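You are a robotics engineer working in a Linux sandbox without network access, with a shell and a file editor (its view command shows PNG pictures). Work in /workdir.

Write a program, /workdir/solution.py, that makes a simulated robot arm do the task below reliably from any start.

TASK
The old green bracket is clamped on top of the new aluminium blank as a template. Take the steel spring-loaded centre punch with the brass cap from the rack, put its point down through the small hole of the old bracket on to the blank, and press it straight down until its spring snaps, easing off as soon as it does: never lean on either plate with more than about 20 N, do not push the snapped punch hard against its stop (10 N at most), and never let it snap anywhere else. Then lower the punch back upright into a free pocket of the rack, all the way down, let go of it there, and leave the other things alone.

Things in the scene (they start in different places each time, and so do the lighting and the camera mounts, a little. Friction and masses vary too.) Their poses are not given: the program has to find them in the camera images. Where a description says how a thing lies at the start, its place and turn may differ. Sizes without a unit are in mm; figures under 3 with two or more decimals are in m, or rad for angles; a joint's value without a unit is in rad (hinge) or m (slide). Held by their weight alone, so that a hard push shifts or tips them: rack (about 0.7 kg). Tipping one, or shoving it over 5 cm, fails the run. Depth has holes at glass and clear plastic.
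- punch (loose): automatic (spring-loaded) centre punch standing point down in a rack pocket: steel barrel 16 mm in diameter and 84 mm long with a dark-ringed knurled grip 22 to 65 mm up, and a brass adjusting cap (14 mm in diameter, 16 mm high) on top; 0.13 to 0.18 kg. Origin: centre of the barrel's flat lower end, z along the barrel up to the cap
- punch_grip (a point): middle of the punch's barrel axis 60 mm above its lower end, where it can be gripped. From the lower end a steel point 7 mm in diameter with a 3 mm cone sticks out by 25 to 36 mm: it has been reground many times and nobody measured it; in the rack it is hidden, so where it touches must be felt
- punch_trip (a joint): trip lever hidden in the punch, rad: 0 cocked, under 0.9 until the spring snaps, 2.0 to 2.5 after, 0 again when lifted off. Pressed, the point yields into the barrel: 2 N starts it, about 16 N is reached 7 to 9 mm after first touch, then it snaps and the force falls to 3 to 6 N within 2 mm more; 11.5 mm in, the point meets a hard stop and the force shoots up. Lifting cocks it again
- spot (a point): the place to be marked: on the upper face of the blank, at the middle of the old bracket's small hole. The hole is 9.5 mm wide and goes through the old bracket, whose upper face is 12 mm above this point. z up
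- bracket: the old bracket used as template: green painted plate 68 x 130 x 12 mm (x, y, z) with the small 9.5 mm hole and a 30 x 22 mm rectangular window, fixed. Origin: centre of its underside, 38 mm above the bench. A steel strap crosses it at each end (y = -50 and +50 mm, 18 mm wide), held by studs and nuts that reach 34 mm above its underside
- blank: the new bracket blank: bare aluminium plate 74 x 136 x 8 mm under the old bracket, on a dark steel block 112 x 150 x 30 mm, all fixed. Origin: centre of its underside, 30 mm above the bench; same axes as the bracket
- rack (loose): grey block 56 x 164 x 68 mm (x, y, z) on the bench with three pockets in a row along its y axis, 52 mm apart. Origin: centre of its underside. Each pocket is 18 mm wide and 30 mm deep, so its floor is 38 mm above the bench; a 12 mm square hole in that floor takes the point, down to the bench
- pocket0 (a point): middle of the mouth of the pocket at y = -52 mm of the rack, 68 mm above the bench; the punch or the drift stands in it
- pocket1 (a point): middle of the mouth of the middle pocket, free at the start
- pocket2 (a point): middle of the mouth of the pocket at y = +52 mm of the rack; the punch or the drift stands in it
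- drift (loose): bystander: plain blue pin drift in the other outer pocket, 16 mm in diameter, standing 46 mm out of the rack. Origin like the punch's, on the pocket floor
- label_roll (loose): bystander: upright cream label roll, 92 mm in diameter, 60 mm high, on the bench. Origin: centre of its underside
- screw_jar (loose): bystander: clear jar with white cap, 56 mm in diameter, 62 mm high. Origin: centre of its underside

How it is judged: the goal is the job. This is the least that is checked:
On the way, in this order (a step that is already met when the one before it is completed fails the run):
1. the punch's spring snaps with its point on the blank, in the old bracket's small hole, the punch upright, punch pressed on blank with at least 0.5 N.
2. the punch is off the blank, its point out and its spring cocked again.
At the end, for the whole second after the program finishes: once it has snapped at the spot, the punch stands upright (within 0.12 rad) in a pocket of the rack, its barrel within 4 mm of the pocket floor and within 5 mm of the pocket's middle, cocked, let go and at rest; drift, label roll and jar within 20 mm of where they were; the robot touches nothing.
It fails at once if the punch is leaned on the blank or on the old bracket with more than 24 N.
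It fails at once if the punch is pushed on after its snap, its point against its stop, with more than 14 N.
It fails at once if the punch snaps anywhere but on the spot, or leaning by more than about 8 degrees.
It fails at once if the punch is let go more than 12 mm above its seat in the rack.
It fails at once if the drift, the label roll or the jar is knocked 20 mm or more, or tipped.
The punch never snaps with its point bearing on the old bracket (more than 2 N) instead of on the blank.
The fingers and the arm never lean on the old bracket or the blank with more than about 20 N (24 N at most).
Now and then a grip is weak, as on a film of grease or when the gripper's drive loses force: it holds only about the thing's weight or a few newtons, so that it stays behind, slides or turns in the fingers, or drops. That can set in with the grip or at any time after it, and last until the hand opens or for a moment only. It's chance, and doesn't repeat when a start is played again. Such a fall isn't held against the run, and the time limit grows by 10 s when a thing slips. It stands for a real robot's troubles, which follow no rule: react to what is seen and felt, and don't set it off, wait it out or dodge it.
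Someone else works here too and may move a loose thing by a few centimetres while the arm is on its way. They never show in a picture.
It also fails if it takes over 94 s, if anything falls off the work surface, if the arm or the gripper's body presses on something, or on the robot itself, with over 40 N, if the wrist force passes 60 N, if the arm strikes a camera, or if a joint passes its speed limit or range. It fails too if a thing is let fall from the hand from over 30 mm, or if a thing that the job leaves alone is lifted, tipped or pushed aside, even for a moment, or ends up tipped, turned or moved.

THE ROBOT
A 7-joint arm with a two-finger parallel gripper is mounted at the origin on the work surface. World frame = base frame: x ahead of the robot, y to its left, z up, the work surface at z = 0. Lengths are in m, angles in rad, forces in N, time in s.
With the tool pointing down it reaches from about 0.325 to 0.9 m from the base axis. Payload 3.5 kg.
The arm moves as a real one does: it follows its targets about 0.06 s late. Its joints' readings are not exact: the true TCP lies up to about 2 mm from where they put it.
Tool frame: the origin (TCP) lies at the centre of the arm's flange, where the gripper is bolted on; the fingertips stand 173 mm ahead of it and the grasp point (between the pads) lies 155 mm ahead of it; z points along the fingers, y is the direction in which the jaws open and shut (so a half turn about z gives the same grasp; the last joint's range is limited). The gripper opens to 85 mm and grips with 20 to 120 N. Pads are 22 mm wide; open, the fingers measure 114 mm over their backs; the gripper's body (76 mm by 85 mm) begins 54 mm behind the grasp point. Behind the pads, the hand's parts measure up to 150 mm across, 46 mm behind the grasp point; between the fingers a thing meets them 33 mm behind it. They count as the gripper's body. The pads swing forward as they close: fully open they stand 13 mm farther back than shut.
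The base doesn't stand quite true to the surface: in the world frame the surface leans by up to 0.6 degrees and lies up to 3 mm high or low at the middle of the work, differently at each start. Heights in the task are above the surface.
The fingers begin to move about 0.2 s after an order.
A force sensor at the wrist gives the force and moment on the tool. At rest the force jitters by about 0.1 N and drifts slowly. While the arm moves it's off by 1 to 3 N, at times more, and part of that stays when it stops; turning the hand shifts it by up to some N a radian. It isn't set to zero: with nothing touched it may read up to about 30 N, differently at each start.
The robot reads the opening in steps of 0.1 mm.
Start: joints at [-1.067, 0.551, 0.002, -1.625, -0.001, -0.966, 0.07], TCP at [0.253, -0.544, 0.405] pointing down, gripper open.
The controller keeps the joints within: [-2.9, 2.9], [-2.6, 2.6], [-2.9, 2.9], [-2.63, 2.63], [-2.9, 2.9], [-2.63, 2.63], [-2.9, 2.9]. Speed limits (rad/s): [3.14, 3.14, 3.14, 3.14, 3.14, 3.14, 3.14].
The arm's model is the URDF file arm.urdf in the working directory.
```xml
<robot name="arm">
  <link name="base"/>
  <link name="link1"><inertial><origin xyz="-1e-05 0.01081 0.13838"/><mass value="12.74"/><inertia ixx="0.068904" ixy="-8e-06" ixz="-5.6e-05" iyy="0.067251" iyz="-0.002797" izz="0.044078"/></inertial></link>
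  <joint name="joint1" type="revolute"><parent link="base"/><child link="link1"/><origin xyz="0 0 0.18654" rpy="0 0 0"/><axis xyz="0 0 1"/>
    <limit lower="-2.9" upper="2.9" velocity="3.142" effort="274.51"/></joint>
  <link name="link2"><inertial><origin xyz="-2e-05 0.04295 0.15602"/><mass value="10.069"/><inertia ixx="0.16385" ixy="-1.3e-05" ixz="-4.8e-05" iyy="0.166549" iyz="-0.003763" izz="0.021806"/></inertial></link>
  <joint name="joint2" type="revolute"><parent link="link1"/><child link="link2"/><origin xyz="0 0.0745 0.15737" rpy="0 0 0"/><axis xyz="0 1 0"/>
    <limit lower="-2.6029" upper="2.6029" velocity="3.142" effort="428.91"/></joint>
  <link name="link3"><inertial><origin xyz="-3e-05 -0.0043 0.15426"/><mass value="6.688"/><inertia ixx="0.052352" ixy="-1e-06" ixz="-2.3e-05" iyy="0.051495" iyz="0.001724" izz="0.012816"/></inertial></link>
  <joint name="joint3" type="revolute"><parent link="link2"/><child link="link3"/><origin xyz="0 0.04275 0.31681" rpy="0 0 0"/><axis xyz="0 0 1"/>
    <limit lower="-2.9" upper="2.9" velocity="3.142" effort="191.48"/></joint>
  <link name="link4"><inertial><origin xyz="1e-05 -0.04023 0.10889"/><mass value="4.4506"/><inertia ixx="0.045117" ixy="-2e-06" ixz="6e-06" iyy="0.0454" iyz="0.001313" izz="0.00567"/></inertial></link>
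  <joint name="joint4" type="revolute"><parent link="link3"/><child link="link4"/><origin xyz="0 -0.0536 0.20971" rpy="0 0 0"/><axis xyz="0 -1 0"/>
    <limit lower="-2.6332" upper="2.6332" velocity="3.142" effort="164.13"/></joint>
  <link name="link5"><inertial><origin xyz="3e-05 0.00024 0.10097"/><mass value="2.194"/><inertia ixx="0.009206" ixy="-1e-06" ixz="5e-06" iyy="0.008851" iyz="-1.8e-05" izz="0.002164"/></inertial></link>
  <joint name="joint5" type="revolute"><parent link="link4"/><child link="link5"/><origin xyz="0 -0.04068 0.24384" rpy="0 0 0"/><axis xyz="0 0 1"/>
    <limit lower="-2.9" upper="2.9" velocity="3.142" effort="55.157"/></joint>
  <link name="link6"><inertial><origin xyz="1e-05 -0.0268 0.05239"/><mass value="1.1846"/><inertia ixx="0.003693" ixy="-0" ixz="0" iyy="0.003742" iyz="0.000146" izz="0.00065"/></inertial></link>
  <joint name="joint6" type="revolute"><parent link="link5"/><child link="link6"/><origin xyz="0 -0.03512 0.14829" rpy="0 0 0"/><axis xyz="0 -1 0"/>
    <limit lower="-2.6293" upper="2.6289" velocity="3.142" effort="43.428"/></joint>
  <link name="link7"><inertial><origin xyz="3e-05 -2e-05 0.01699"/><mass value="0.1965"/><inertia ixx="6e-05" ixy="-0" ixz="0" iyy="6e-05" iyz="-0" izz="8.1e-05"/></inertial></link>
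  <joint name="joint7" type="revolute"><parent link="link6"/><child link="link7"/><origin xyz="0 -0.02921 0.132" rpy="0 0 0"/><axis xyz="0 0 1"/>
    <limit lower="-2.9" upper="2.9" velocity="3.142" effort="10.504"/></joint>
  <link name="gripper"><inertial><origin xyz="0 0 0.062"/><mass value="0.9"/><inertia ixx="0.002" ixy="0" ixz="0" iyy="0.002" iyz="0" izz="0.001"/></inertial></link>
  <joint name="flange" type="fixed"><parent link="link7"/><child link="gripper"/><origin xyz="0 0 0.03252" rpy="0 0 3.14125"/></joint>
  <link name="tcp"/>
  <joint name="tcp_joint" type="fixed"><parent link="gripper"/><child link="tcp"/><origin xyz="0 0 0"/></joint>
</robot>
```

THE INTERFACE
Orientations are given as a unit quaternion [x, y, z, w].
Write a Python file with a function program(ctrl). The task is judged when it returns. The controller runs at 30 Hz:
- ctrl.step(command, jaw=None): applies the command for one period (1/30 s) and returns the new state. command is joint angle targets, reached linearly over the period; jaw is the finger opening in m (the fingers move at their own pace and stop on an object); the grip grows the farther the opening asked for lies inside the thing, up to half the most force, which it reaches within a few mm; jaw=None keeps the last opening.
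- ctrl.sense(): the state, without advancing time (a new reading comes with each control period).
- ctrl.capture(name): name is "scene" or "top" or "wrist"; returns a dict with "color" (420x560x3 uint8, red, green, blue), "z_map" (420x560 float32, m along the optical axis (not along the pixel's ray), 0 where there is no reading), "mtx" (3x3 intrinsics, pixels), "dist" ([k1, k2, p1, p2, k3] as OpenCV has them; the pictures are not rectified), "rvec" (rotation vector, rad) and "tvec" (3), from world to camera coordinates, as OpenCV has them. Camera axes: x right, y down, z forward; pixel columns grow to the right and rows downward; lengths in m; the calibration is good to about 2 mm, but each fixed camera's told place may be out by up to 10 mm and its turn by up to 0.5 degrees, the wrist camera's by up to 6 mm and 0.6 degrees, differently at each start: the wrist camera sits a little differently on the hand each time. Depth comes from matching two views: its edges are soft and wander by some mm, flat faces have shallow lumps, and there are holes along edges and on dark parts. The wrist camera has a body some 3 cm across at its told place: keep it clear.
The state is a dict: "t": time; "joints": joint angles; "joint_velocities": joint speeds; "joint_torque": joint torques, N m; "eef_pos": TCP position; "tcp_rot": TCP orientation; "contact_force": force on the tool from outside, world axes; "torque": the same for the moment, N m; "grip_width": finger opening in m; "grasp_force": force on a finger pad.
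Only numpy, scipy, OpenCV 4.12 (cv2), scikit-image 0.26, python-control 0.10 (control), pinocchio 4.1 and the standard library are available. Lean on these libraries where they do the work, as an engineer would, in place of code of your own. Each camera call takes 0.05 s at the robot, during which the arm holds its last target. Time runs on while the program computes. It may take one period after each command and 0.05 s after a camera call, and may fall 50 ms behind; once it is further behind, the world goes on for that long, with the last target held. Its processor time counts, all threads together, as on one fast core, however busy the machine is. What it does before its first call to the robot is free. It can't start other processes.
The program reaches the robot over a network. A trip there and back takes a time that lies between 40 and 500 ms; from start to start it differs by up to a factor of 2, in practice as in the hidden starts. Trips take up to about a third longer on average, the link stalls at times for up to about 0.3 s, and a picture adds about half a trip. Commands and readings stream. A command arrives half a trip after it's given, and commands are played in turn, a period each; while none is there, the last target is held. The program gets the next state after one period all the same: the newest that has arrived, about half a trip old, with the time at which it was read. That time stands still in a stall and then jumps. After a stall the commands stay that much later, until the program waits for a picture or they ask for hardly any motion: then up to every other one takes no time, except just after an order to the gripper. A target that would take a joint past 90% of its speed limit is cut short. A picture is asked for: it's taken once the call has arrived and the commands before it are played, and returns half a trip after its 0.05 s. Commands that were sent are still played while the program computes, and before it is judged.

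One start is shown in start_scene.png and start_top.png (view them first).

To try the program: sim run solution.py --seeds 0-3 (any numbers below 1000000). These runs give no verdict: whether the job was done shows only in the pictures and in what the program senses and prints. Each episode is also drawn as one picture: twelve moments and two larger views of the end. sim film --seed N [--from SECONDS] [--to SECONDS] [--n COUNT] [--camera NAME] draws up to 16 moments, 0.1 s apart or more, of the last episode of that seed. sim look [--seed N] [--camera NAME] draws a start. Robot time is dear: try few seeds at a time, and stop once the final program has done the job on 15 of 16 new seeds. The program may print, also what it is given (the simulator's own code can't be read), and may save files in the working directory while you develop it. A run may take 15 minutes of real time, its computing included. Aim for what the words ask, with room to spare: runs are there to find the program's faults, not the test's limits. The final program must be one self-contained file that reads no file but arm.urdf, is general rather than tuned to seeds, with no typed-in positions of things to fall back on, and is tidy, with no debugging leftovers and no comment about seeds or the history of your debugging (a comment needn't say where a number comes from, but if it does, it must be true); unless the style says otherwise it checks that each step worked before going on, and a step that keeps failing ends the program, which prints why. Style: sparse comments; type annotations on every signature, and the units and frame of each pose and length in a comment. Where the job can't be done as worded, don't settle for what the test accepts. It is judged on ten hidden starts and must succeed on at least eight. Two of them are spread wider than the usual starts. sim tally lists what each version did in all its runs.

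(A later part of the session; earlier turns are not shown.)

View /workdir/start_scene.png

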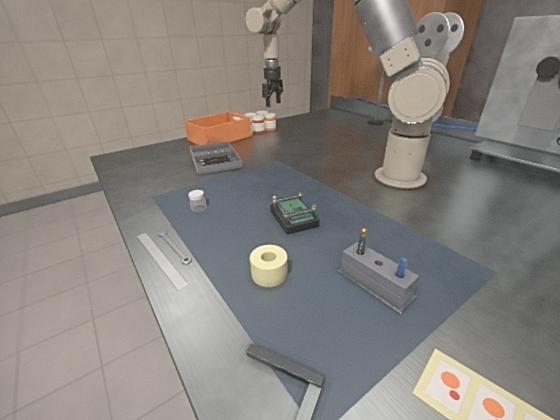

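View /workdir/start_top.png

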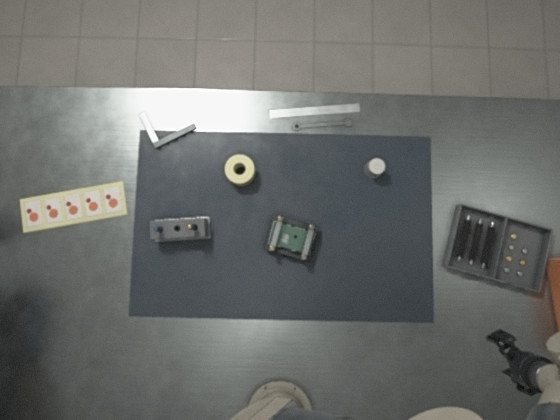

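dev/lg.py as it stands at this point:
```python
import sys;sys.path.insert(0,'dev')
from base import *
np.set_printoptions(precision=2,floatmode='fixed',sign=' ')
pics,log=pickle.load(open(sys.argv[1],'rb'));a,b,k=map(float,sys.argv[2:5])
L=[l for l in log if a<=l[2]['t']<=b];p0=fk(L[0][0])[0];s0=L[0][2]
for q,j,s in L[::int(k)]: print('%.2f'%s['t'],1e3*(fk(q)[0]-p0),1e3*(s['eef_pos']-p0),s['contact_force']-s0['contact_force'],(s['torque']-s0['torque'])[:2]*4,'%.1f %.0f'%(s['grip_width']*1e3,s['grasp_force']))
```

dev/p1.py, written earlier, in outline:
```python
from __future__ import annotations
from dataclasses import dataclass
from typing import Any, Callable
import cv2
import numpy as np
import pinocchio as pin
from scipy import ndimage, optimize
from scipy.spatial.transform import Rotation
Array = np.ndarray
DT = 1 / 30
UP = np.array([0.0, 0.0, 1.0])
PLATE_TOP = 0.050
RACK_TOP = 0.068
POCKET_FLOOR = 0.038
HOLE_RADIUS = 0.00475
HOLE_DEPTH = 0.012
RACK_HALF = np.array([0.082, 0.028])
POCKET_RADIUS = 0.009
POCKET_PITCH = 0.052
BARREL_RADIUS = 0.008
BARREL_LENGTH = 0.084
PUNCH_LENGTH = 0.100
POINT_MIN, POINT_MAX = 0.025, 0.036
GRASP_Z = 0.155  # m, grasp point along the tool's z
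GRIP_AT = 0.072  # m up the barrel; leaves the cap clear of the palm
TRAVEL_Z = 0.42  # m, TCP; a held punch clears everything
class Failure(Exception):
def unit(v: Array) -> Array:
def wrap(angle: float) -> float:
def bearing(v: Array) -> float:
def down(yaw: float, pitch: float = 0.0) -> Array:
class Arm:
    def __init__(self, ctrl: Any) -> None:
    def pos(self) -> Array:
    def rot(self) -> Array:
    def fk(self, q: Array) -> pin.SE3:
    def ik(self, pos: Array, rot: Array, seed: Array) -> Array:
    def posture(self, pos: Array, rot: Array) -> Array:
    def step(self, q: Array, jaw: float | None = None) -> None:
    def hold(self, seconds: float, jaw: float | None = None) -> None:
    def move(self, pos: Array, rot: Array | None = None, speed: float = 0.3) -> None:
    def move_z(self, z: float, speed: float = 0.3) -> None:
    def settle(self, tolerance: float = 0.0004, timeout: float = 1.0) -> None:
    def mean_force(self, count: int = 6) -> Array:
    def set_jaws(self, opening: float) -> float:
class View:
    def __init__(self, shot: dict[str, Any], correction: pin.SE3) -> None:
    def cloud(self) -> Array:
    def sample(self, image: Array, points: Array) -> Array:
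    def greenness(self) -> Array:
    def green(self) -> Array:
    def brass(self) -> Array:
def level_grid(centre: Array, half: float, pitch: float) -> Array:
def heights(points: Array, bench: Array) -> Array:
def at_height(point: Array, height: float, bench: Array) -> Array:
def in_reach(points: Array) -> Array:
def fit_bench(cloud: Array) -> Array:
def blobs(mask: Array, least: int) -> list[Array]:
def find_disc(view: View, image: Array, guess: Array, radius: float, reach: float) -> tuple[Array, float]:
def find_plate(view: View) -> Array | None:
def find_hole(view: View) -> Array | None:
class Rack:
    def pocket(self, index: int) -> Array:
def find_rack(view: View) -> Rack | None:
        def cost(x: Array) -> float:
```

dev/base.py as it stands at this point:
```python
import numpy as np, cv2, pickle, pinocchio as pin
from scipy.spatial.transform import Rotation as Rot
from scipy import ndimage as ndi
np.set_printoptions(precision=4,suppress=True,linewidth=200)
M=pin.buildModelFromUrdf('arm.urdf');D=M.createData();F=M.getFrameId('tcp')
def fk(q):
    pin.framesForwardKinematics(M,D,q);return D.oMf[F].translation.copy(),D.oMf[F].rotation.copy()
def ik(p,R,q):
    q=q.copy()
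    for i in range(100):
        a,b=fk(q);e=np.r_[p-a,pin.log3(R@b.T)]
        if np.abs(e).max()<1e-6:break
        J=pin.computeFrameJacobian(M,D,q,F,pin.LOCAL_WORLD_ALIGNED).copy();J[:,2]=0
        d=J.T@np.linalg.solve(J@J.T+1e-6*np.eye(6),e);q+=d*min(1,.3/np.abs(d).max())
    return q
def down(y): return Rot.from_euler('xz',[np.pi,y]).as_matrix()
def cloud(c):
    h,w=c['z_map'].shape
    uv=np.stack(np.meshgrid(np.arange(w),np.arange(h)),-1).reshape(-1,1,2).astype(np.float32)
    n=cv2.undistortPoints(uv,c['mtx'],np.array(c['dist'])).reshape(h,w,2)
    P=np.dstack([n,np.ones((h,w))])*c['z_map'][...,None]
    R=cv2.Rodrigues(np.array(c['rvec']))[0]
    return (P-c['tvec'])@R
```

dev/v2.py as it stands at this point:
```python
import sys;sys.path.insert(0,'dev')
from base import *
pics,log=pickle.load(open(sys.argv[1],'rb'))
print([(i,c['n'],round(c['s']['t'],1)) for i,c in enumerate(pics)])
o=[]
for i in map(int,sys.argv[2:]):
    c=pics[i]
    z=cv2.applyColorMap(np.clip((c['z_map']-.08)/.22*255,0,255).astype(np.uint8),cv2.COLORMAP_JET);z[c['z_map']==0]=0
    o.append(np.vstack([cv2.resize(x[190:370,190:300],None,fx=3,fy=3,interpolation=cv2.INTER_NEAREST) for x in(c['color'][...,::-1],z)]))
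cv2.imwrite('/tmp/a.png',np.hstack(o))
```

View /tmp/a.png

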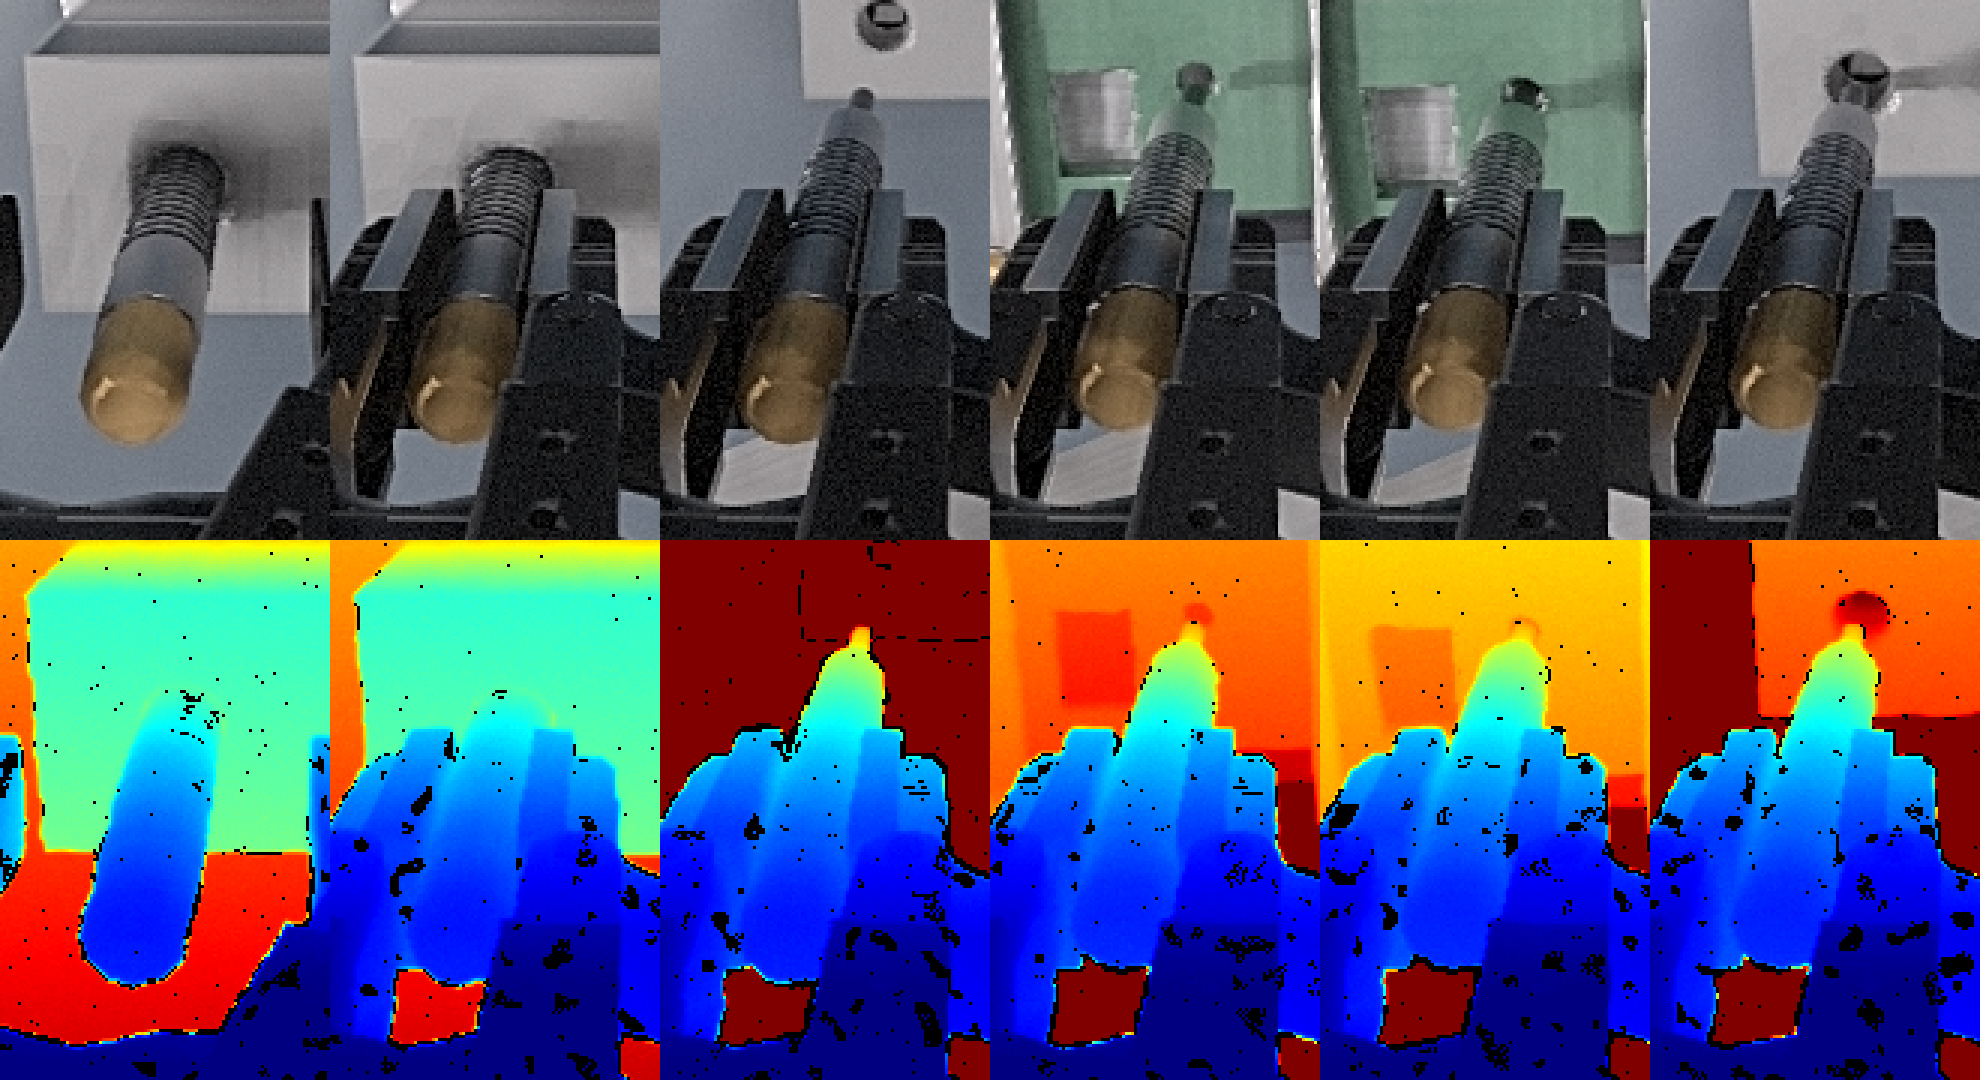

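```bash
cd /workdir; python dev/lg.py dev/r_94658.pkl 14.8 21.8 3 | cut -d']' -f1,3-
cat > dev/t2.py <<'E'
import sys,glob,pickle,time;sys.path.insert(0,'dev')
from p1 import *
from base import fk
np.set_printoptions(precision=2,suppress=True,linewidth=200)
pics,log=pickle.load(open('dev/r_94658.pkl','rb'))
Q=np.array([l[0] for l in log]);V=np.abs(np.diff(Q,axis=0))*30;print(V.max(0),[log[i][2]['t'] for i in V.argmax(0)]);print(pics[3]['s']['joints'],pics[2]['s']['joints'])
vs=[View(c,pin.SE3.Identity()) for c in pics[1:5]];C,h,e=calibrate(vs,[find_hole(v) for v in vs])
o=[]
for i in (7,9,10):
    c=pics[i];v=View(c,C);p,R=fk(c['s']['joints']);P=(v.cloud()-p)@R*1e3
    im=np.full((300,1500,3),255,np.uint8)
    u=unit(((v.pose.translation-p)@R)[:2]);a=P[...,:2]@u;b=P[...,:2]@[-u[1],u[0]]
    m=(abs(b)<2.5)&(abs(a)<15)&(P[...,2]<260)
    for z in range(110,260,10):cv2.line(im,((z-110)*10,0),((z-110)*10,300),(220,220,220));cv2.putText(im,str(z),((z-110)*10,290),0,.5,(0,0,0))
    for x in(70,150):cv2.line(im,(0,x),(1500,x),(0,200,0))
    for z,x,br in zip(P[m][:,2],a[m],v.brass()[m]):cv2.circle(im,(int((z-110)*10),int(150-x*10)),1,(0,0,255) if br else (0,0,0),-1)
    o.append(im)
cv2.imwrite('/tmp/a.png',np.vstack(o))
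E
python dev/t2.py
```

View /tmp/a.png

```text
14.81 [ 0.00  0.00  0.00] [ 0.00  0.00  0.00] [ 0.00  0.00] 50.0 0
14.91 [ 0.00  0.00  0.00] [-0.09 -0.04  0.21] [-0.00 -0.02] 50.0 0
15.01 [ 0.00  0.00  0.00] [ 0.01 -0.00  0.05] [ 0.04  0.01] 45.3 0
15.12 [ 0.00  0.00  0.00] [-0.13  0.03  0.04] [-0.04 -0.03] 29.3 0
15.21 [ 0.00  0.00  0.00] [-0.55 -0.13  2.93] [ 0.63 -0.09] 15.5 8
15.31 [ 0.00  0.00  0.00] [ 0.08 -0.15  4.28] [-0.24  0.16] 14.4 59
15.42 [ 0.00  0.00  0.00] [ 0.21 -0.03  3.59] [ 0.05 -0.03] 14.4 59
15.50 [ 0.00  0.00  0.00] [ 0.05  0.23  3.77] [ 0.08 -0.07] 14.4 59
15.61 [ 0.00  0.00  0.00] [ 0.10  0.27  3.74] [ 0.29 -0.10] 14.4 59
15.85 [ 0.00  0.00  0.30] [ 0.07  0.26  3.63] [ 0.26 -0.15] 14.4 59
15.94 [-0.00 -0.00  4.00] [ 0.18  0.32  3.55] [ 0.22 -0.16] 14.4 59
16.04 [-0.00 -0.00 13.99] [ 1.04  0.31 -2.68] [ 0.87 -1.27] 14.2 59
16.14 [-0.00 -0.00 30.69] [-0.81  0.63 -2.52] [ 0.51 -0.77] 14.2 58
16.25 [-0.00 -0.00 52.67] [-0.13 -0.52 -1.25] [ 0.05 -0.09] 14.2 59
16.34 [-0.00 -0.00 77.28] [ 1.32 -0.62  0.22] [ 0.01 -0.05] 14.2 59
16.45 [ -0.00  -0.00 101.35] [-0.37 -0.39 -2.15] [ 0.02 -0.02] 14.2 59
16.54 [ -0.00  -0.00 121.81] [-0.57 -1.68 -0.63] [ 0.01 -0.00] 14.2 59
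16.65 [ -0.00  -0.00 136.36] [ 0.34 -0.48 -0.46] [ 0.02 -0.02] 14.2 59
16.73 [ -0.00  -0.00 144.10] [-1.23 -0.96  0.02] [ 0.00 -0.00] 14.2 59
16.79 [   0.00    0.00  146.21] [-0.68 -0.67 -0.47] [-0.05  0.10] 14.2 59
16.94 [ -0.00  -0.00 146.25] [-0.01 -0.12 -0.51] [ 0.00 -0.13] 14.2 59
17.04 [ -0.00  -0.00 146.25] [ 0.14  0.01 -1.67] [ 0.01 -0.06] 14.2 59
17.14 [ -0.00  -0.00 146.25] [-0.03  0.19 -1.16] [ 0.03 -0.12] 14.2 59
17.19 [ -0.00  -0.00 146.25] [-0.34 -0.11 -1.44] [ 0.08 -0.09] 14.2 59
17.34 [ -0.00  -0.00 146.25] [-0.20  0.24 -1.31] [ 0.03 -0.08] 14.2 59
17.44 [ -0.00  -0.00 146.25] [-0.30 -0.12 -1.76] [-0.05 -0.06] 14.2 59
17.54 [ -0.00  -0.00 146.25] [-0.06 -0.03 -1.52] [ 0.03 -0.06] 14.2 59
17.63 [ -0.00  -0.00 146.25] [-0.15 -0.23 -1.35] [ 0.02 -0.01] 14.2 59
17.74 [ -0.00  -0.00 146.25] [-0.07 -0.34 -1.45] [-0.00 -0.03] 14.2 59
17.84 [ -0.00  -0.00 146.25] [-0.15  0.03 -1.33] [-0.04 -0.05] 14.2 59
18.08 [ -0.11  -0.96 146.23] [-0.02 -0.03 -1.39] [ 0.03  0.02] 14.2 59
18.18 [ -0.79  -7.00 146.11] [ 0.28  0.09 -1.30] [ 0.14  0.01] 14.2 59
18.28 [ -2.41 -21.37 145.81] [ 0.59  1.53 -0.77] [ 0.46 -0.07] 14.2 59
18.38 [ -5.15 -45.59 145.32] [ 1.15  0.11 -1.25] [ 0.43 -0.07] 14.2 59
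18.48 [ -9.00 -79.73 144.62] [ 1.29  2.46 -2.15] [ 0.39 -0.00] 14.2 59
18.58 [ -13.85 -122.66  143.74] [ 0.61  2.50 -1.68] [ 0.42 -0.05] 14.2 59
18.68 [ -19.46 -172.35  142.73] [ 1.37  1.46  0.00] [ 0.34 -0.03] 14.2 59
18.78 [ -25.53 -226.13  141.63] [ 2.14  2.67 -0.56] [ 0.20  0.02] 14.2 59
18.88 [ -31.72 -280.95  140.50] [ 1.17 -0.18 -3.08] [ 0.05 -0.00] 14.2 59
18.97 [ -37.67 -333.69  139.43] [ 0.50  1.09 -2.62] [-0.03 -0.03] 14.2 59
18.97 [ -43.06 -381.40  138.45] [ 0.50  1.09 -2.62] [-0.03 -0.03] 14.2 59
19.18 [ -47.59 -421.59  137.63] [ 2.04  3.02 -0.28] [ 1.21 -0.93] 14.2 59
19.28 [ -51.08 -452.50  137.00] [ 2.47  3.95  0.10] [ 2.03 -0.62] 14.2 59
19.38 [ -53.44 -473.36  136.57] [ 0.09  0.43 -3.72] [-0.08  0.14] 14.2 59
19.48 [ -54.72 -484.70  136.34] [-1.40 -2.01 -2.10] [-0.64  0.20] 15.5 15
19.57 [ -55.16 -488.59  136.26] [ 0.38 -2.17 -2.72] [-0.44 -0.01] 14.1 60
19.68 [ -55.19 -488.89  136.21] [-0.05 -2.02 -1.58] [-0.42 -0.03] 14.1 60
19.78 [ -55.19 -488.89  134.27] [-0.25 -1.26 -1.01] [-0.28  0.03] 14.1 60
19.88 [ -55.19 -488.89  127.42] [-0.63 -0.02 -1.08] [-0.08  0.02] 14.1 60
19.98 [ -55.19 -488.89  115.24] [-0.51  0.01 -0.94] [ 0.10  0.21] 14.1 60
20.07 [ -55.19 -488.89   99.30] [-0.03 -0.56  0.29] [-0.02 -0.15] 14.1 60
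20.19 [ -55.19 -488.89   82.33] [ 0.35  0.28 -0.06] [ 0.00  0.04] 14.1 60
20.28 [ -55.19 -488.89   67.38] [ 0.12  0.02 -1.60] [ 0.06  0.01] 14.1 60
20.38 [ -55.19 -488.89   56.88] [ 0.40 -0.12 -1.53] [ 0.05 -0.05] 14.1 60
20.48 [ -55.19 -488.89   51.84] [-0.20  1.25 -1.30] [-0.05  0.02] 14.1 60
20.58 [ -55.19 -488.89   50.96] [-0.04  0.20 -3.34] [-0.01 -0.07] 14.1 60
20.68 [ -55.19 -488.89   50.96] [ 0.25  0.82 -2.04] [ 0.03  0.02] 14.1 60
20.78 [ -55.19 -488.89   50.96] [-0.10  0.19 -1.46] [-0.02  0.02] 14.1 60
20.88 [ -55.19 -488.89   50.96] [-0.42 -0.25 -1.12] [ 0.05 -0.01] 14.1 60
20.98 [ -55.19 -488.89   50.96] [ 0.02 -0.13 -1.14] [ 0.01 -0.06] 14.1 60
21.08 [ -55.19 -488.89   50.96] [-0.01  0.20 -1.15] [-0.02 -0.02] 14.1 60
21.18 [ -55.19 -488.89   50.96] [-0.33  0.19 -1.10] [ 0.01 -0.03] 14.1 60
21.29 [ -55.19 -488.89   50.96] [-0.15  0.16 -1.21] [-0.01 -0.01] 14.1 60
21.38 [ -55.19 -488.89   50.96] [-0.16  0.16 -1.34] [ 0.02  0.01] 14.1 60
21.48 [ -55.19 -488.89   50.96] [-0.21  0.15 -1.23] [-0.00  0.00] 14.1 60
21.58 [ -55.19 -488.89   50.96] [-0.33  0.02 -1.25] [ 0.00  0.01] 14.1 60
[ 1.47  0.4   0.    1.87  8.48  2.58 11.43] [41.1, 16.275, 0.3, 6.3667, 6.3667, 6.3667, 6.3667]
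[-0.45  0.53  0.   -2.36  0.35  0.21 -0.2 ] [-0.4   0.63  0.   -1.98 -0.   -0.53  1.72]
```

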